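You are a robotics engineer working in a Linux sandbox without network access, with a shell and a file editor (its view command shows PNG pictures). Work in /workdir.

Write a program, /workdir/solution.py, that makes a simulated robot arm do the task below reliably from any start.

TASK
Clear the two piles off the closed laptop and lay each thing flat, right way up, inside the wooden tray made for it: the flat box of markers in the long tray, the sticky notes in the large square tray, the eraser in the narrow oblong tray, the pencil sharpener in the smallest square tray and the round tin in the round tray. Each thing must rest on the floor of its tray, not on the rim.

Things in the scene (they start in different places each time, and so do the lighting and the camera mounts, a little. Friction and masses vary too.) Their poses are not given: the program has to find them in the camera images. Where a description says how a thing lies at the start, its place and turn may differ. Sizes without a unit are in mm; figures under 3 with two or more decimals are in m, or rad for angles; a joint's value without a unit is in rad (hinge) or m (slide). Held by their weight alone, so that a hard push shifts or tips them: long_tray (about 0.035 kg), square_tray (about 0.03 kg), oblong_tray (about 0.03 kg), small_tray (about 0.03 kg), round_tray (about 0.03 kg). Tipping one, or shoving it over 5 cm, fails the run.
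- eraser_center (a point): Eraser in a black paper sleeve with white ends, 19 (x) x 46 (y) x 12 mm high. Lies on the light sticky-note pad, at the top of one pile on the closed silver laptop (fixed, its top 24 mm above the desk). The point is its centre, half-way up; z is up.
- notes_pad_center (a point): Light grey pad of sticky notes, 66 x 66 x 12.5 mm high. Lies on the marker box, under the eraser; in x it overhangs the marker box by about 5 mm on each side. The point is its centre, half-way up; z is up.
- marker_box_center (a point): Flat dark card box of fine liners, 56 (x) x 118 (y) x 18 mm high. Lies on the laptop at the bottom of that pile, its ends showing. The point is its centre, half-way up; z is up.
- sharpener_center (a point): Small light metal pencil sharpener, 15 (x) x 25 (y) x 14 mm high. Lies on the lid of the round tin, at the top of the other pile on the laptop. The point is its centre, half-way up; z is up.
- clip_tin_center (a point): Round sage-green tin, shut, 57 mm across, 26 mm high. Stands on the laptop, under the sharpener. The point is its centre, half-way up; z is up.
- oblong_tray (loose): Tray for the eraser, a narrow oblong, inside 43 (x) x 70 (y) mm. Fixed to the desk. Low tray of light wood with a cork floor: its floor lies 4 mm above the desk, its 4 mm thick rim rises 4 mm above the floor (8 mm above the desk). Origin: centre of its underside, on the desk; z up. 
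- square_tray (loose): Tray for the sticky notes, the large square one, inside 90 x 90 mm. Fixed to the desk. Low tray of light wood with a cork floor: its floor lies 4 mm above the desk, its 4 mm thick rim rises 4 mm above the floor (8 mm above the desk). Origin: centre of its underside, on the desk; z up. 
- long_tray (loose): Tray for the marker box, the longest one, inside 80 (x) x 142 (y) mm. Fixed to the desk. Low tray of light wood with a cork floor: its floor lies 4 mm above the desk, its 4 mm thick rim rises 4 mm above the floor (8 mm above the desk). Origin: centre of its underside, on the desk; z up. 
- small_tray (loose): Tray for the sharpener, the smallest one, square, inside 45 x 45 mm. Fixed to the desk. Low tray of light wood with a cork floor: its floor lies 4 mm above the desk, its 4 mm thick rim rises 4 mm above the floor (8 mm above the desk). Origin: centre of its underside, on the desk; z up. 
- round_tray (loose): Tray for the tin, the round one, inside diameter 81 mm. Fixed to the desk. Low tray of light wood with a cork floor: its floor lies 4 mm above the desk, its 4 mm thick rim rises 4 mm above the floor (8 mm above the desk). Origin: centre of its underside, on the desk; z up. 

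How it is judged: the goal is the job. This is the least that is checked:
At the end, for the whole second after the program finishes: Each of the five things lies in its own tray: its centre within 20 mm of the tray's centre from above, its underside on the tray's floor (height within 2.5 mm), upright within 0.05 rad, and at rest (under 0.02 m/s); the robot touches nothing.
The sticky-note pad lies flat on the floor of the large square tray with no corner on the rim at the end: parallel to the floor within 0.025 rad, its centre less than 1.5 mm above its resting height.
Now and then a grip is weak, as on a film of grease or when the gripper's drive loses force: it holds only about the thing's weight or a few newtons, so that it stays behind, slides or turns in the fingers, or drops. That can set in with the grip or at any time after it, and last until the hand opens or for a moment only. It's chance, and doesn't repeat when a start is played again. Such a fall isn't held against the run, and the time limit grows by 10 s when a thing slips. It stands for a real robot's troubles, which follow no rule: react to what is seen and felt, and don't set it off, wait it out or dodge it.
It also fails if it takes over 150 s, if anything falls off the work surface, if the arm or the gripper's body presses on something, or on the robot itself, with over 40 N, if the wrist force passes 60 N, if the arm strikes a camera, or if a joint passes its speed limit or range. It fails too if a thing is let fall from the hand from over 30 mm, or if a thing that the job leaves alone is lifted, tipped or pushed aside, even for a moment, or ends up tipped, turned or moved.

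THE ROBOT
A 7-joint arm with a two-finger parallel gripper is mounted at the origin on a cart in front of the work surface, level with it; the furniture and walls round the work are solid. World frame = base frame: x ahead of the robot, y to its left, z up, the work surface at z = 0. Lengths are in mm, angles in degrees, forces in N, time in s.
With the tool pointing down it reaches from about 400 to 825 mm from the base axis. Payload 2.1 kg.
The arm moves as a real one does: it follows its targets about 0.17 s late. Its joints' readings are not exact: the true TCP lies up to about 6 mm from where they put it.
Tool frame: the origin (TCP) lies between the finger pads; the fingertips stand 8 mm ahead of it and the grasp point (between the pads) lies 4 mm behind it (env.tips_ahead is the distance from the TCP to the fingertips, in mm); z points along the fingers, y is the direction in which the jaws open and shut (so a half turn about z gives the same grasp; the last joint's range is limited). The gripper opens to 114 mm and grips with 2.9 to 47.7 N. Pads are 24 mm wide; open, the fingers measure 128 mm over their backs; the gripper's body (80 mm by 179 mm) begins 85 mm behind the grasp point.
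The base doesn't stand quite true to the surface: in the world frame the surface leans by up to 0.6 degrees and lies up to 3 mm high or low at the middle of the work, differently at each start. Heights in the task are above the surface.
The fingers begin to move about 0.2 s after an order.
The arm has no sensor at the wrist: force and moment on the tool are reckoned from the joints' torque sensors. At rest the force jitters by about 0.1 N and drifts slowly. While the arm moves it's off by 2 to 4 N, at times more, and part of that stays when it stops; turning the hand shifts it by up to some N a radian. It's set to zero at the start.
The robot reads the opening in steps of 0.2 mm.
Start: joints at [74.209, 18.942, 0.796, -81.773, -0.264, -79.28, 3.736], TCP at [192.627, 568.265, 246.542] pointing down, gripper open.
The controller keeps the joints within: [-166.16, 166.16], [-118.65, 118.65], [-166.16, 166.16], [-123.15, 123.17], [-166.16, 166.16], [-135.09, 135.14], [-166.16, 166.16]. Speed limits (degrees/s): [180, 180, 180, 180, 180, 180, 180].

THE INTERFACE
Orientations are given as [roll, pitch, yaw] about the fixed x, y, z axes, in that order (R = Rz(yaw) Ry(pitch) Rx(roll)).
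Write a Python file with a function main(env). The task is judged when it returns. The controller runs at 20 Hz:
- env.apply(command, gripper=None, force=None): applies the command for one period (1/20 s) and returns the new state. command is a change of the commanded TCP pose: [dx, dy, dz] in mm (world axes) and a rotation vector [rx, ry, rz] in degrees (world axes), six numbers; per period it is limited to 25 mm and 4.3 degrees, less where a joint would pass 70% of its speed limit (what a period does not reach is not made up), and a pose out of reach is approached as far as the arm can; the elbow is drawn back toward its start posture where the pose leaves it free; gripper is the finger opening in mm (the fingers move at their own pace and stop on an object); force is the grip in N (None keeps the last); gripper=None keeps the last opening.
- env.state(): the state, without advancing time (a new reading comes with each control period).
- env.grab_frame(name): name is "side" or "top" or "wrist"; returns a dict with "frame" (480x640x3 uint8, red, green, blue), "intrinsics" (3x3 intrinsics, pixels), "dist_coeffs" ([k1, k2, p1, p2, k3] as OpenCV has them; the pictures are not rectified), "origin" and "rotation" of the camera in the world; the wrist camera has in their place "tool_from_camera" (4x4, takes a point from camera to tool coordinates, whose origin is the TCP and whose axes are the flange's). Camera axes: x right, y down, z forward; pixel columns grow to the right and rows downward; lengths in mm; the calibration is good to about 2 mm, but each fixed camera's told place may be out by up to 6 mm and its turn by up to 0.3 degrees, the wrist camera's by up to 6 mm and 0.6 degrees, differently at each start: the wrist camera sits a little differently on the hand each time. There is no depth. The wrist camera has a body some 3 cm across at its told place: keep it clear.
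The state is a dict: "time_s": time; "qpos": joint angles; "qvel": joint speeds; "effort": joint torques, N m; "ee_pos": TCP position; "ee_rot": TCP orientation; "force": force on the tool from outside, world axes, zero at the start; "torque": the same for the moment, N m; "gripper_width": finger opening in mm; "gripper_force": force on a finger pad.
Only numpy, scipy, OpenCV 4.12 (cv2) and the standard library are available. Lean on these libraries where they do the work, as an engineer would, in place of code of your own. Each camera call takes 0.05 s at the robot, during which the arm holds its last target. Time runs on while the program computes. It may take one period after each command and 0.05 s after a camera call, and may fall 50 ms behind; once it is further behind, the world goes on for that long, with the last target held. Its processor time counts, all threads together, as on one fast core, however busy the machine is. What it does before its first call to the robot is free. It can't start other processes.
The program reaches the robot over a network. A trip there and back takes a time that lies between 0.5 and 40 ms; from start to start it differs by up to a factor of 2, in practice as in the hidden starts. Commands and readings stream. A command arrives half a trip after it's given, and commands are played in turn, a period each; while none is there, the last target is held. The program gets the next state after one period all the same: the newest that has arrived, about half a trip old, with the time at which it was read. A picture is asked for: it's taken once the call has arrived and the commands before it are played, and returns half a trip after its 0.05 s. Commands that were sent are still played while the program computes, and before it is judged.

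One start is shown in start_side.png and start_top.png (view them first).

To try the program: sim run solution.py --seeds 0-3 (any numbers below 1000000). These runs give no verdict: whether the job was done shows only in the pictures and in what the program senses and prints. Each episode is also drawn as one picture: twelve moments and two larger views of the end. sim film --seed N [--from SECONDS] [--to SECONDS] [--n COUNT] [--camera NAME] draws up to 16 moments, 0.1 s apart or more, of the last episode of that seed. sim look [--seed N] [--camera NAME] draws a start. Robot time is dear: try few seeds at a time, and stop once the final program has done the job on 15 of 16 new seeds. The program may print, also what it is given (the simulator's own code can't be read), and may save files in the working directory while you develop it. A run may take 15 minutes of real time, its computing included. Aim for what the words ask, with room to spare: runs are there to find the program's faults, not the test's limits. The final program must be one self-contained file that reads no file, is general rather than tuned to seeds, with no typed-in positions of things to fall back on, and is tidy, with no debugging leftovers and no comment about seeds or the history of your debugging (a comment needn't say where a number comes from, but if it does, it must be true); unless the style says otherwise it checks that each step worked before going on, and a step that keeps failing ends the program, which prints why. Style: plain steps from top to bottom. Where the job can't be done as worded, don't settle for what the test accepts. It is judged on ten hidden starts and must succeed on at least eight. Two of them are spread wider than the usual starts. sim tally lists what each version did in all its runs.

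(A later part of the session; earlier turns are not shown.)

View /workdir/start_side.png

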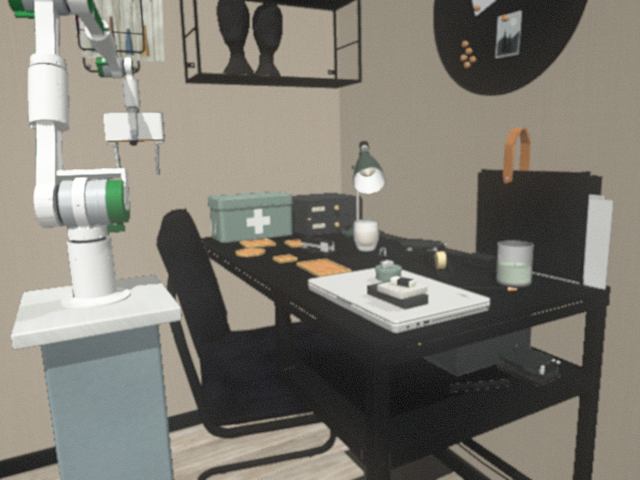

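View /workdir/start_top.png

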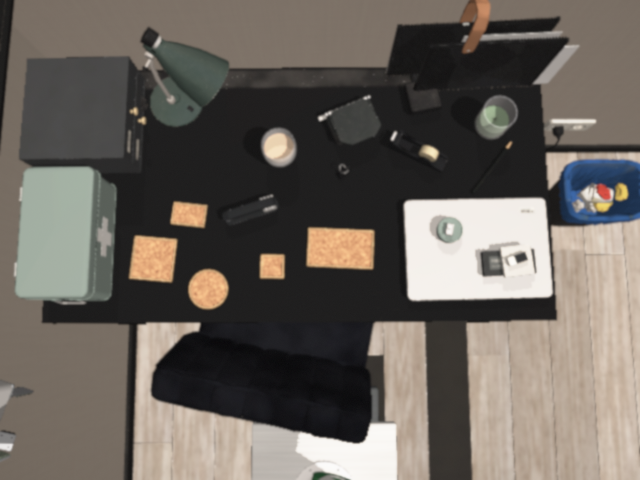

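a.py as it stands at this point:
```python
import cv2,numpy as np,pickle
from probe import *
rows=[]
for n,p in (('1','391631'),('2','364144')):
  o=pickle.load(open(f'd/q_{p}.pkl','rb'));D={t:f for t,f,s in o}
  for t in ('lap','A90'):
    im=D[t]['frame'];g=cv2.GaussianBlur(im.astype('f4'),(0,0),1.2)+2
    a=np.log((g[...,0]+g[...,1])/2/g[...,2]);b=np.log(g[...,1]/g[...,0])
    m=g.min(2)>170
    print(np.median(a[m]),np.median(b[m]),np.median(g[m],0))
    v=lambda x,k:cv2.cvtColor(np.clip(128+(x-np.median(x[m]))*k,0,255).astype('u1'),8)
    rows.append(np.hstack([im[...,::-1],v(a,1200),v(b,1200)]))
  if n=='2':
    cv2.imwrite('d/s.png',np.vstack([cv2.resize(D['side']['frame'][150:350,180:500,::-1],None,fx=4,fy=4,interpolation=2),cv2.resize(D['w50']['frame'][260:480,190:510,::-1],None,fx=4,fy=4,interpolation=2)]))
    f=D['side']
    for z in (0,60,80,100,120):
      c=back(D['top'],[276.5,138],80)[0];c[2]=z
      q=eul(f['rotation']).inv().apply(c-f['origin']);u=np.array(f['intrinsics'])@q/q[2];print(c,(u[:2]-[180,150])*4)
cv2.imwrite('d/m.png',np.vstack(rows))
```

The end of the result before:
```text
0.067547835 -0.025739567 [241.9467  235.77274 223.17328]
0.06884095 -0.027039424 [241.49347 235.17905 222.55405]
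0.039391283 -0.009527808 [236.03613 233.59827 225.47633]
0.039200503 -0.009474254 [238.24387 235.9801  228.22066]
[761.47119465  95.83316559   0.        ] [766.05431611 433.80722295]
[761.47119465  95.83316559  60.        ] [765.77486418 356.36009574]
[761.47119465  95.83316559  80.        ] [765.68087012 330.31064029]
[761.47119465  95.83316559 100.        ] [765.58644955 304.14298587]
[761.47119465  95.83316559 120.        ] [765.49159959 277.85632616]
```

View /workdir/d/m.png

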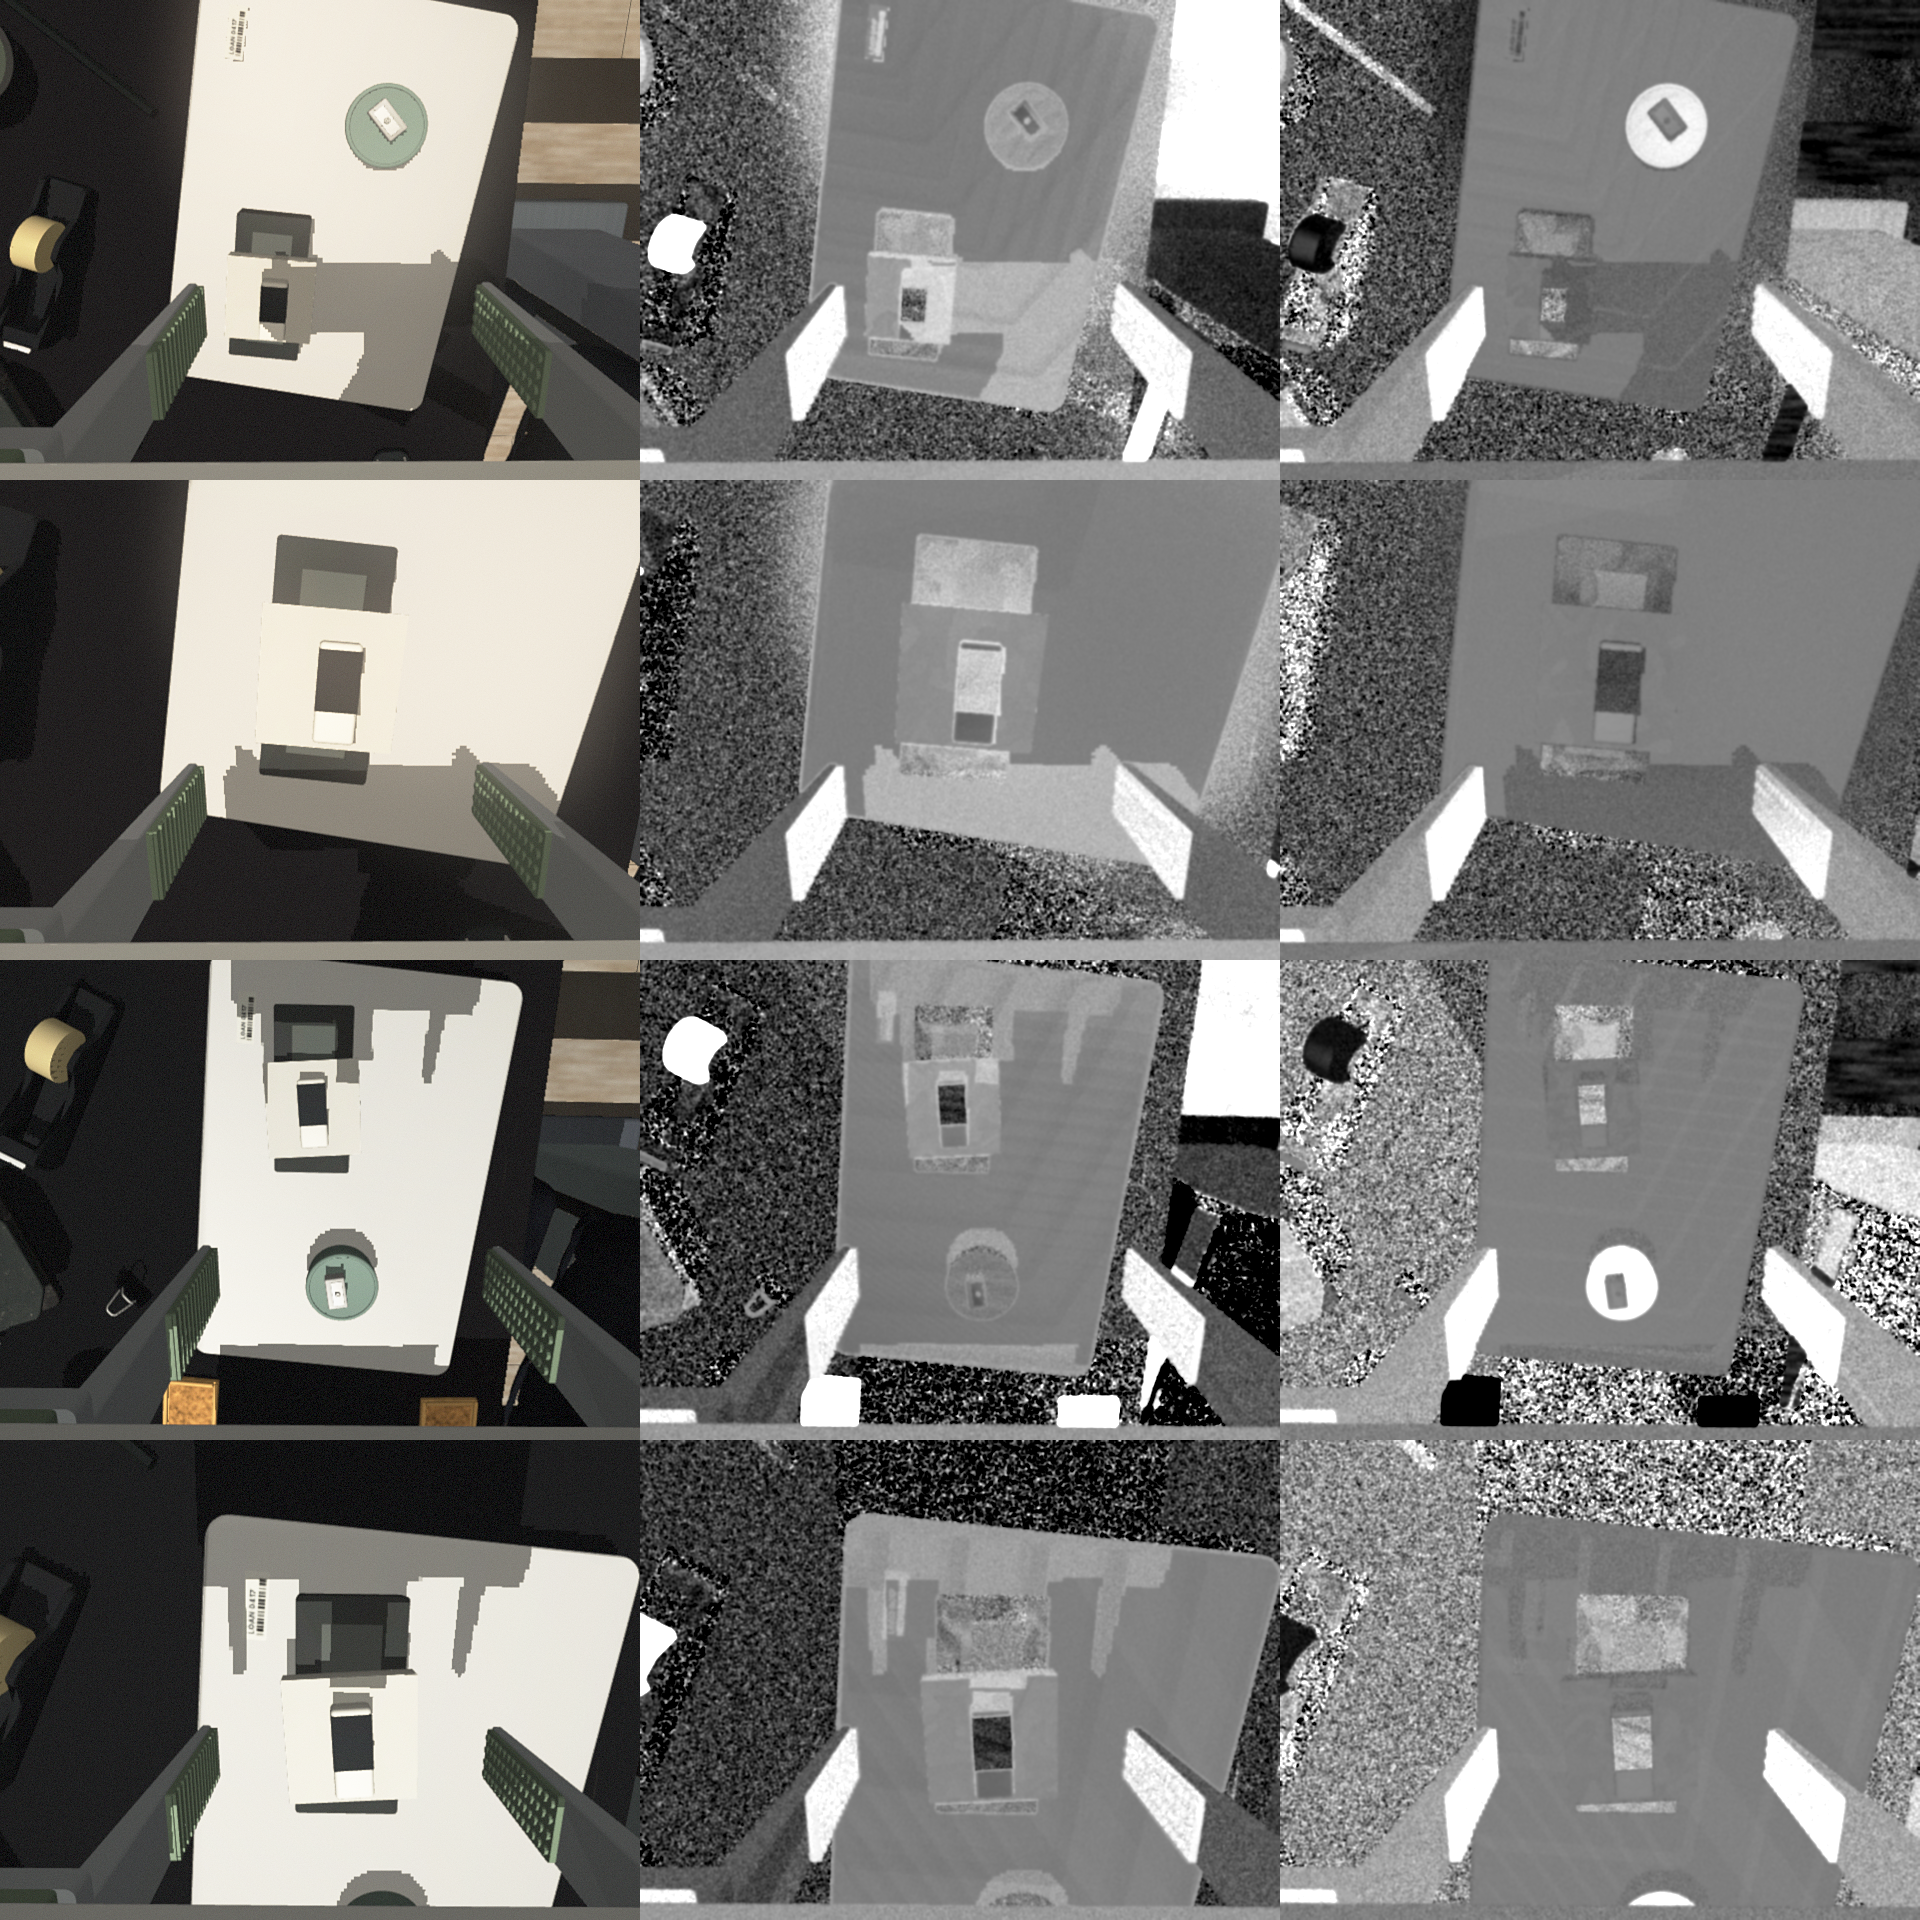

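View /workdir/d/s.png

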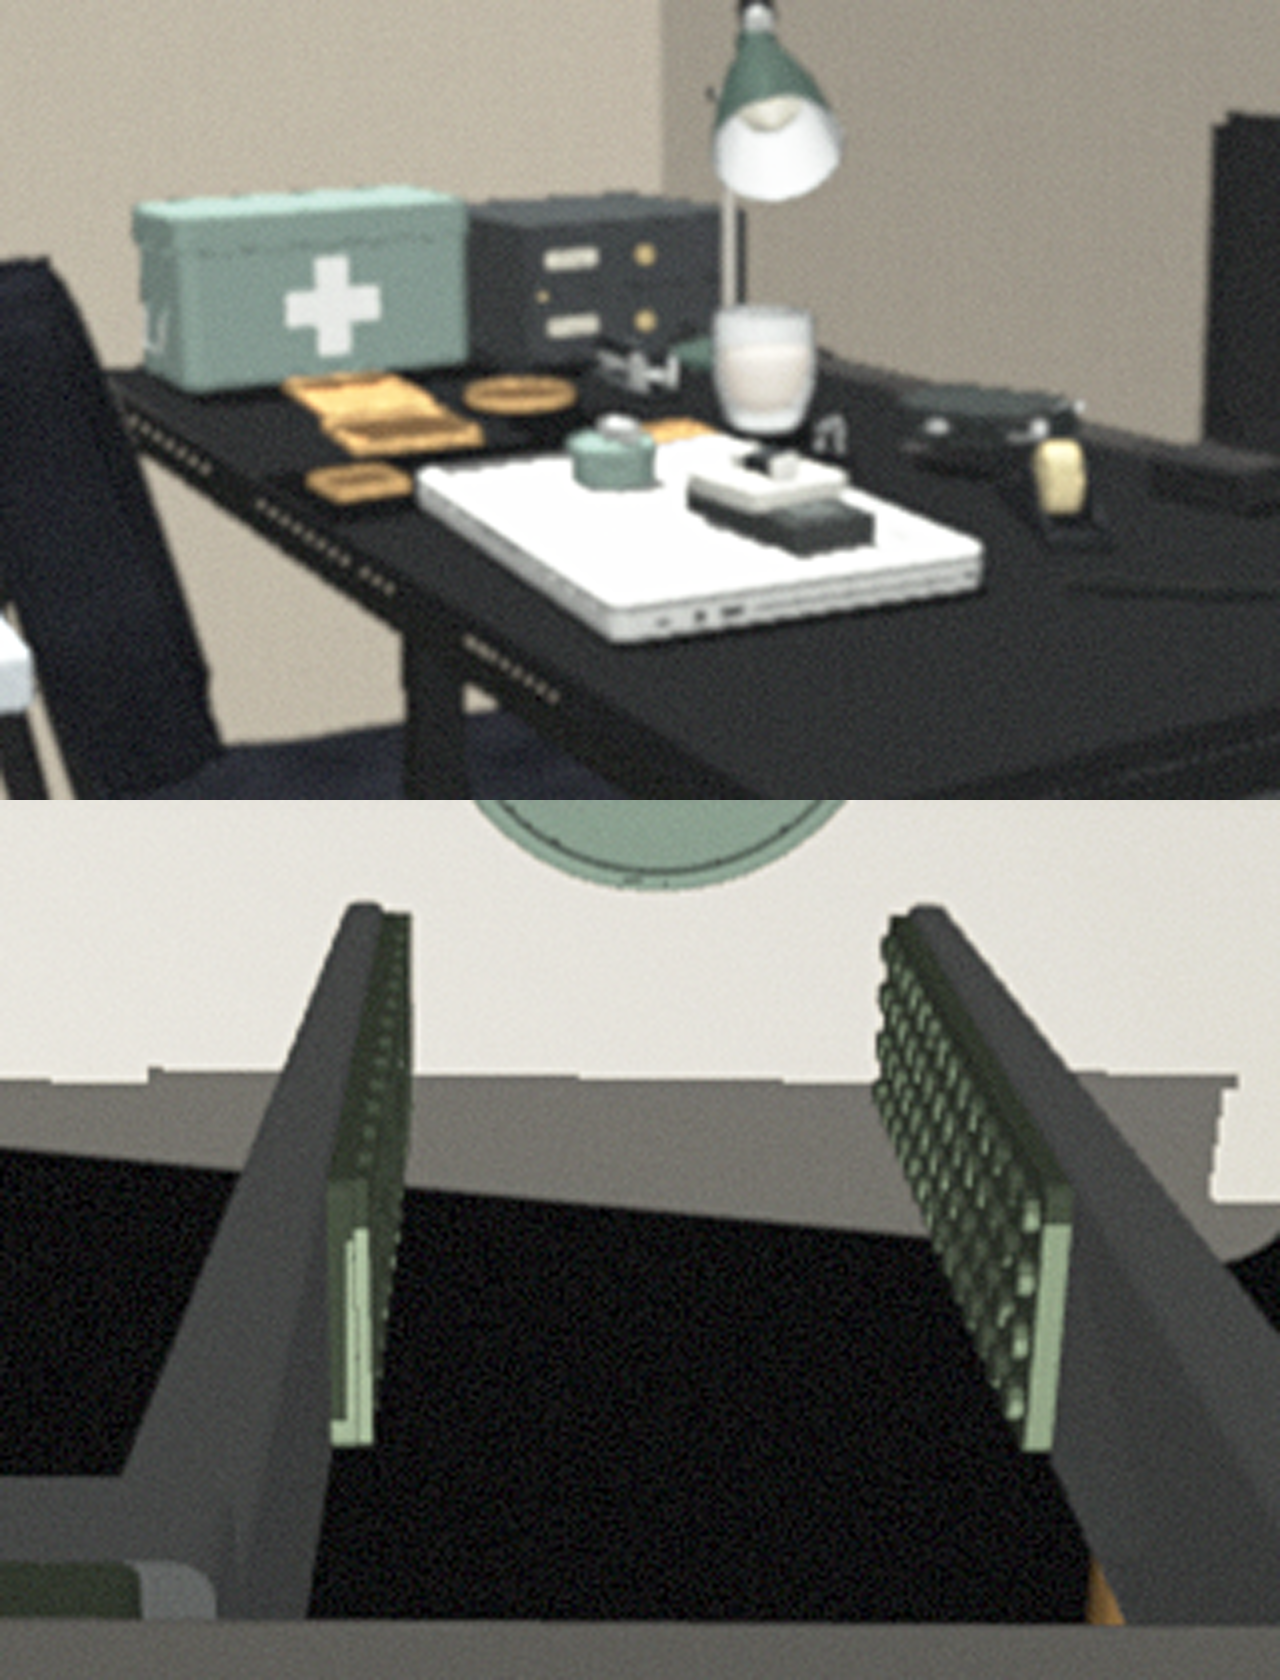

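```bash
cd /workdir; cat > vis.py <<'E'
"""Clear two piles off a laptop and lay each thing in its own tray.

The top camera gives rough places, the wrist camera exact ones, and touch gives
the heights. Lengths are in mm, angles in degrees, forces in N.
"""
from dataclasses import dataclass

import cv2
import numpy as np
from scipy.optimize import minimize
from scipy.spatial.transform import Rotation


class StepFailed(Exception):
    """A step did not work; the message says why."""


# ---------------------------------------------------------------- shapes

def turned(points, angle):
    c, s = np.cos(np.radians(angle)), np.sin(np.radians(angle))
    return np.asarray(points, float) @ np.array([[c, s], [-s, c]])


def wrapped(angle, period):
    return (angle + period / 2) % period - period / 2


def band(width, y0, y1):
    return np.array([[-width / 2, y0], [width / 2, y0], [width / 2, y1], [-width / 2, y1]])


def rectangle(width, length):
    return band(width, -length / 2, length / 2)


def circle(diameter):
    return np.array([turned([diameter / 2, 0], a) for a in range(0, 360, 10)])


@dataclass(eq=False)
class Shape:
    """How a thing looks from above."""
    name: str
    outline: np.ndarray
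    height: float
    period: float       # the turn after which it looks the same
    patches: list       # (colour, polygon), painted in order; colour None is "any"

    @property
    def size(self):
        return np.ptp(self.outline, axis=0)


@dataclass
class Sighting:
    """Where a shape was seen, and how well it matched (1 is perfect)."""
    shape: Shape
    xy: np.ndarray
    yaw: float
    z: float            # height at which the outline was taken to lie
    scale: float        # apparent size over true size
    edges: float
    colour: float

    @property
    def score(self):
        return (2 * self.edges + self.colour) / 3

    @property
    def outline(self):
        return self.xy + turned(self.shape.outline, self.yaw)

    def depth_of(self, point):
        """How far inside the outline a point lies (negative: outside)."""
        return cv2.pointPolygonTest(np.float32(self.outline), tuple(map(float, point)), True)


def plain(name, outline, height, period, colour):
    return Shape(name, outline, height, period, [(colour, outline)])


def tray(name, outline, period):
    size = np.ptp(outline, axis=0)
    return Shape(name, outline, 8, period, [("dark", outline * (size + 16) / size), ("cork", outline),
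                                            (None, outline * (size - 24) / size)])


LAPTOP = Shape("laptop", rectangle(228, 320), 24, 180,
               [("dark", rectangle(258, 350)), ("light", rectangle(228, 320))])
ERASER = Shape("eraser", rectangle(19, 46), 12, 360,
               [("light", rectangle(19, 46)), ("dark", band(19, -20, 9))])
SHARPENER = plain("sharpener", rectangle(15, 25), 14, 180, "light")
NOTES = plain("sticky notes", rectangle(66, 66), 12.5, 90, "light")
MARKERS = plain("marker box", rectangle(56, 118), 18, 180, "dark")
TIN = plain("tin", circle(57), 26, 1, "green")
TRAYS = {
    ERASER: tray("oblong tray", rectangle(51, 78), 180),
    SHARPENER: tray("small tray", rectangle(53, 53), 90),
    NOTES: tray("square tray", rectangle(98, 98), 90),
    TIN: tray("round tray", circle(89), 1),
    MARKERS: tray("long tray", rectangle(88, 150), 180),
}


# ---------------------------------------------------------------- vision

def rotation(roll_pitch_yaw):
    return Rotation.from_euler("xyz", roll_pitch_yaw, degrees=True)


@dataclass
class View:
    """A picture and the pose of the camera that took it."""
    shot: dict
    origin: np.ndarray
    axes: np.ndarray

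    def plan(self, centre, z, half, step):
        """The picture laid on the level plane at height z: columns along x, rows along y."""
        corner = np.r_[np.asarray(centre) - half * step, z] - self.origin
        rays = self.axes.T @ np.column_stack([[step, 0, 0], [0, step, 0], corner])
        maps = cv2.initUndistortRectifyMap(
            np.array(self.shot["intrinsics"]), np.array(self.shot["dist_coeffs"]),
            np.linalg.inv(rays), np.eye(3), (2 * half + 1,) * 2, cv2.CV_32FC1)
        return cv2.remap(np.float32(self.shot["frame"]), *maps, cv2.INTER_LINEAR,
                         borderMode=cv2.BORDER_REPLICATE)


def colour_maps(plan):
    """For each named colour, how well every pixel fits it, from -1 to 1."""
    def ramp(value, low, high):
        return np.clip((value - low) * (2 / (high - low)) - 1, -1, 1)

    r, g, b = cv2.split(cv2.GaussianBlur(plan, (0, 0), 1))
    cork = np.minimum(ramp((r - b) / (r + 20), 0.16, 0.28), ramp((g - b) / (r + 20), 0.06, 0.16))
    green = np.minimum(ramp((g - r) / (g + 20), 0.02, 0.06), ramp(g, 30, 50))
    light = np.minimum(ramp(g, 60, 140), -np.maximum(cork, green))
    return {"cork": cork, "green": green, "light": light, "dark": -ramp(r, 70, 190)}


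def edge_field(plan):
    """Edges as vectors at twice their normal's angle; faint and strong ones count alike."""
    smooth = cv2.GaussianBlur(plan, (0, 0), 1)
    gx, gy = (cv2.Sobel(smooth, -1, dx, 1 - dx, scale=1 / 8) for dx in (1, 0))
    cos, sin, power, level = (cv2.transform(m, np.ones((1, 3)) / 3)
                              for m in (gx * gx - gy * gy, 2 * gx * gy, gx * gx + gy * gy, smooth))
    noise = np.float32(np.interp(level, [40, 140, 230], [1.0, 0.7, 0.35]))
    norm = cv2.dilate(power, np.ones((5, 5))) + noise ** 2
    return cv2.merge([cos / norm, sin / norm])


def edge_samples(outline, count=144):
    """Points spread along an outline, and the angle of the outline at each."""
    sides = np.roll(outline, -1, axis=0) - outline
    lengths = np.linalg.norm(sides, axis=1)
    points, angles = [], []
    for start, side, n in zip(outline, sides, np.rint(count * lengths / lengths.sum()).astype(int)):
        points.extend(start + np.outer((np.arange(n) + 0.5) / n, side))
        angles.extend([np.degrees(np.arctan2(side[1], side[0]))] * n)
    return np.array(points), np.array(angles)


def edge_vectors(angles):
    """What edge_field gives for clean edges that run at these angles."""
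    return -np.column_stack([np.cos(np.radians(2 * angles)), np.sin(np.radians(2 * angles))])


def colour_weights(shape, yaw, half, step):
    """A mask for each colour of the turned shape; together they sum to 1."""
    masks = {colour: np.zeros((2 * half + 1,) * 2, np.float32) for colour, _ in shape.patches if colour}
    for colour, polygon in shape.patches:
        corners = np.int32(np.rint((turned(polygon, yaw) / step + half) * 16))
        for name, mask in masks.items():
            cv2.fillConvexPoly(mask, corners, float(name == colour), shift=4)
    return {name: mask / (mask.sum() * len(masks)) for name, mask in masks.items()}


def match(view, shape, near, z, radius, step=0.5):
    """Best match of a shape whose outline lies at height z, within radius of near."""
    reach = np.linalg.norm(np.vstack([polygon for _, polygon in shape.patches]), axis=1).max()
    shrink = int(np.clip(round(reach / step / 24), 2, 6))
    coarse = step * shrink
    rim, span = int(reach / coarse) + 2, int(radius / coarse)
    half = (rim + span) * shrink
    plan = view.plan(near, z, half, step)
    field, colours = edge_field(plan), colour_maps(plan)
    points, angles = edge_samples(shape.outline)

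    # Try every place and turn on a reduced picture.
    layers = np.dstack([field * (1.5 * shrink)] + [colours[c] for c, _ in shape.patches if c])
    layers = cv2.GaussianBlur(layers, (0, 0), 0.6 * shrink)[::shrink, ::shrink].copy()
    guesses = []
    for yaw in np.arange(0, shape.period, np.degrees(1.5 * coarse / reach)):
        edges = np.zeros((2 * rim + 1, 2 * rim + 1, 2), np.float32)
        columns, rows = np.rint(turned(points, yaw) / coarse + rim).astype(int).T
        np.add.at(edges, (rows, columns), edge_vectors(angles + yaw) / len(points))
        template = np.dstack([edges, *colour_weights(shape, yaw, rim, coarse).values()])
        _, value, _, place = cv2.minMaxLoc(cv2.matchTemplate(layers, template, cv2.TM_CCORR))
        guesses.append((value, *((np.array(place) - span) * coarse), yaw, 1.0))

    # Refine the best few on the edges of the full picture.
    def misfit(pose):
        pixels = np.float32((turned(points * pose[3], pose[2]) + pose[:2]) / step + half)
        seen = cv2.remap(field, pixels[None], None, cv2.INTER_LINEAR)[0]
        return 20 * (pose[3] - 1) ** 2 - (seen * edge_vectors(angles + pose[2])).sum(axis=1).mean()

    found = []
    for _, *guess in sorted(guesses, reverse=True)[:3]:
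        simplex = guess + np.vstack([np.zeros(4), np.diag([coarse / 2, coarse / 2, 2, 0.015])])
        fit = minimize(misfit, guess, method="Nelder-Mead",
                       options={"initial_simplex": simplex, "xatol": 0.02, "fatol": 1e-3})
        centre, size = tuple(fit.x[:2] / step + half), (2 * rim * shrink + 1,) * 2
        colour = sum((cv2.getRectSubPix(colours[name], size, centre) * weight).sum()
                     for name, weight in colour_weights(shape, fit.x[2], rim * shrink, step).items())
        found.append(Sighting(shape, near + fit.x[:2], fit.x[2], z, fit.x[3], -fit.fun, colour))
    return max(found, key=lambda sighting: sighting.score)
E
cat > t.py <<'E'
from vis import *
import pickle,time
cv2.setNumThreads(1)
def mk(f,s):
    if 'origin' in f: return View(f,np.array(f['origin']),rotation(f['rotation']).as_matrix())
    T=np.array(f['tool_from_camera']);R=rotation(s['ee_rot']).as_matrix()
    return View(f,s['ee_pos']+R@T[:3,3],R@T[:3,:3])
tiles=[]
def tile(v,r,txt=''):
    st=max(r.shape.size.max()*1.6,60)/240
    im=np.ascontiguousarray(v.plan(r.xy,r.z,120,st)[...,::-1].astype('u1'))
    for p in edge_samples(r.outline,40)[0]: cv2.circle(im,tuple(np.rint((p-r.xy)*r.scale/st+120).astype(int).tolist()),1,(0,0,255),-1)
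    cv2.putText(im,'%s e%.2f c%.2f s%.3f'%(r.shape.name[:6],r.edges,r.colour,r.scale),(2,12),0,.45,(255,120,0),1)
    cv2.putText(im,txt,(2,234),0,.45,(255,120,0),1)
    return im
def sheet(tiles,fn,n=8):
    tiles=tiles+[tiles[0]*0]*(-len(tiles)%n)
    cv2.imwrite(fn,np.vstack([np.hstack(tiles[k:k+n]) for k in range(0,len(tiles),n)]))
def M(v,*a,**k):
    t=time.time();r=match(v,*a,**k);print(r.shape.name,r.xy.round(1),np.round([r.yaw,r.scale,r.edges,r.colour,time.time()-t],3));tiles.append(tile(v,r));return r
if __name__=='__main__':
  for p in ('391631','364144'):
    o=pickle.load(open(f'd/q_{p}.pkl','rb'));D={t:mk(f,s) for t,f,s in o}
    L=M(D['top'],LAPTOP,np.array([600,0.]),24,550,2)
    B=M(D['top'],TIN,L.xy,50,150,2);A=M(D['top'],Shape('pile',MARKERS.outline,18,180,[('light',rectangle(86,148)),('dark',MARKERS.outline),(None,rectangle(66,66))]),L.xy,42,150,2)
    TV=[(mk(f,s),s) for t,f,s in o if t=='tray']
    for t in TRAYS.values():
        r=M(D['top'],t,np.array([600,0.]),4,550,2)
        v=min(TV,key=lambda q:np.linalg.norm(q[1]['ee_pos'][:2]-r.xy))[0]
        M(v,t,r.xy,6,25)
    for k in('lap','A90'):
        M(D[k],ERASER,A.xy,66.5,40);M(D[k],NOTES,A.xy,54.5,40)
    M(D[k],MARKERS,A.xy,42,40)
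    for k in('lap','B140','B90'):
        M(D[k],TIN,B.xy,50,30);M(D[k],SHARPENER,B.xy,64,30)
  sheet(tiles,'d/m.png')
E
python3 t.py
```

View /workdir/d/m.png

```text
laptop [ 526.5 -266.9] [170.783   1.01    0.796   0.876   0.261]
tin [ 481.5 -325.2] [1.54e-01 1.01e+00 5.91e-01 1.00e-03 7.00e-03]
pile [ 567.1 -207. ] [-5.298  1.015  0.501  0.67   0.138]
oblong tray [582.2 402. ] [0.007 1.026 0.827 0.912 0.563]
oblong tray [592.  392.3] [1.80003e+02 1.00600e+00 9.03000e-01 8.23000e-01 9.70000e-02]
small tray [499.  375.1] [89.958  1.021  0.813  0.856  0.272]
small tray [508.3 365.8] [8.8654e+01 1.0090e+00 8.6000e-01 8.5900e-01 5.7000e-02]
square tray [583.2  44.1] [88.787  1.025  0.873  0.889  0.432]
square tray [589.8  35.6] [8.7954e+01 1.0050e+00 9.0700e-01 8.3300e-01 7.1000e-02]
round tray [608.9 288.6] [-2.275  1.025  0.911  0.88   0.044]
round tray [617.5 279.2] [1.242 1.003 0.879 0.84  0.013]
long tray [448.4 174.1] [6.137 1.019 0.857 0.903 1.17 ]
long tray [455.7 166.2] [5.501 1.008 0.886 0.851 0.159]
eraser [ 570.  -209.4] [3.53466e+02 1.00500e+00 6.01000e-01 9.37000e-01 3.15000e-01]
sticky notes [ 573.9 -213.6] [8.5005e+01 1.0040e+00 4.8700e-01 6.8200e-01 5.4000e-02]
eraser [ 569.3 -211.2] [3.56999e+02 9.94000e-01 5.67000e-01 6.38000e-01 3.15000e-01]
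sticky notes [ 572.9 -214.3] [8.4732e+01 9.9200e-01 5.5800e-01 8.5900e-01 5.3000e-02]
marker box [ 575.1 -218.7] [ 1.74016e+02  9.96000e-01  5.00000e-01 -2.88000e-01  9.50000e-02]
tin [ 489.4 -340.5] [-4.284  1.019  0.7    0.406  0.009]
sharpener [ 490.5 -345.3] [39.215  0.954  0.71   0.991  0.058]
tin [ 489.6 -341.6] [0.003 1.013 0.821 0.535 0.009]
sharpener [ 490.7 -346.2] [39.288  0.948  0.678  0.975  0.06 ]
tin [ 489.4 -341.9] [0.23  1.011 0.87  0.547 0.009]
sharpener [ 490.5 -346.5] [39.26   0.944  0.673  0.957  0.057]
laptop [ 540.6 -151.7] [175.039   1.012   0.841   0.888   0.229]
tin [539.  -75.1] [0.597 0.982 0.64  0.179 0.007]
pile [ 563.6 -225.7] [0.423 1.021 0.542 0.558 0.132]
oblong tray [681.4  82. ] [-4.272  1.039  0.735  0.894  0.593]
oblong tray [671.9  79.7] [1.74265e+02 1.00100e+00 8.53000e-01 9.89000e-01 9.20000e-02]
small tray [430.3  86. ] [2.027 1.035 0.789 0.99  0.26 ]
small tray [422.3  84.6] [0.726 1.007 0.817 0.998 0.058]
square tray [519.  224.3] [83.804  1.031  0.739  0.943  0.43 ]
square tray [511.5 222. ] [8.2816e+01 1.0060e+00 8.4800e-01 9.7400e-01 7.2000e-02]
round tray [658.7 300.7] [-2.461  1.038  0.829  0.952  0.047]
round tray [650.7 296.9] [-0.982  1.009  0.85   0.925  0.012]
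long tray [542.3 377.7] [174.295   1.031   0.825   0.882   1.179]
long tray [535.4 374.1] [1.73312e+02 1.00900e+00 8.96000e-01 9.29000e-01 1.65000e-01]
eraser [ 553.5 -211.5] [5.024 0.993 0.568 0.87  0.327]
sticky notes [ 554.5 -214.5] [2.244 0.989 0.556 0.721 0.057]
eraser [ 556.5 -212.7] [3.326 1.    0.699 0.854 0.312]
sticky notes [ 557.  -215.3] [2.594 0.989 0.601 0.73  0.055]
marker box [ 556.6 -227. ] [ 1.78914e+02  9.91000e-01  4.28000e-01 -9.00000e-03  9.90000e-02]
tin [531.7 -78.2] [4.264 0.99  0.809 0.596 0.009]
sharpener [536.7 -80.1] [7.677 0.947 0.652 0.821 0.059]
tin [531.3 -77.9] [-1.015  1.001  0.711  0.618  0.009]
sharpener [536.3 -78.7] [8.001 0.938 0.621 0.796 0.056]
tin [531.7 -78.3] [1.104 1.    0.707 0.613 0.009]
sharpener [565.9 -88.7] [1.74783e+02 1.00700e+00 2.29000e-01 9.92000e-01 5.60000e-02]
```

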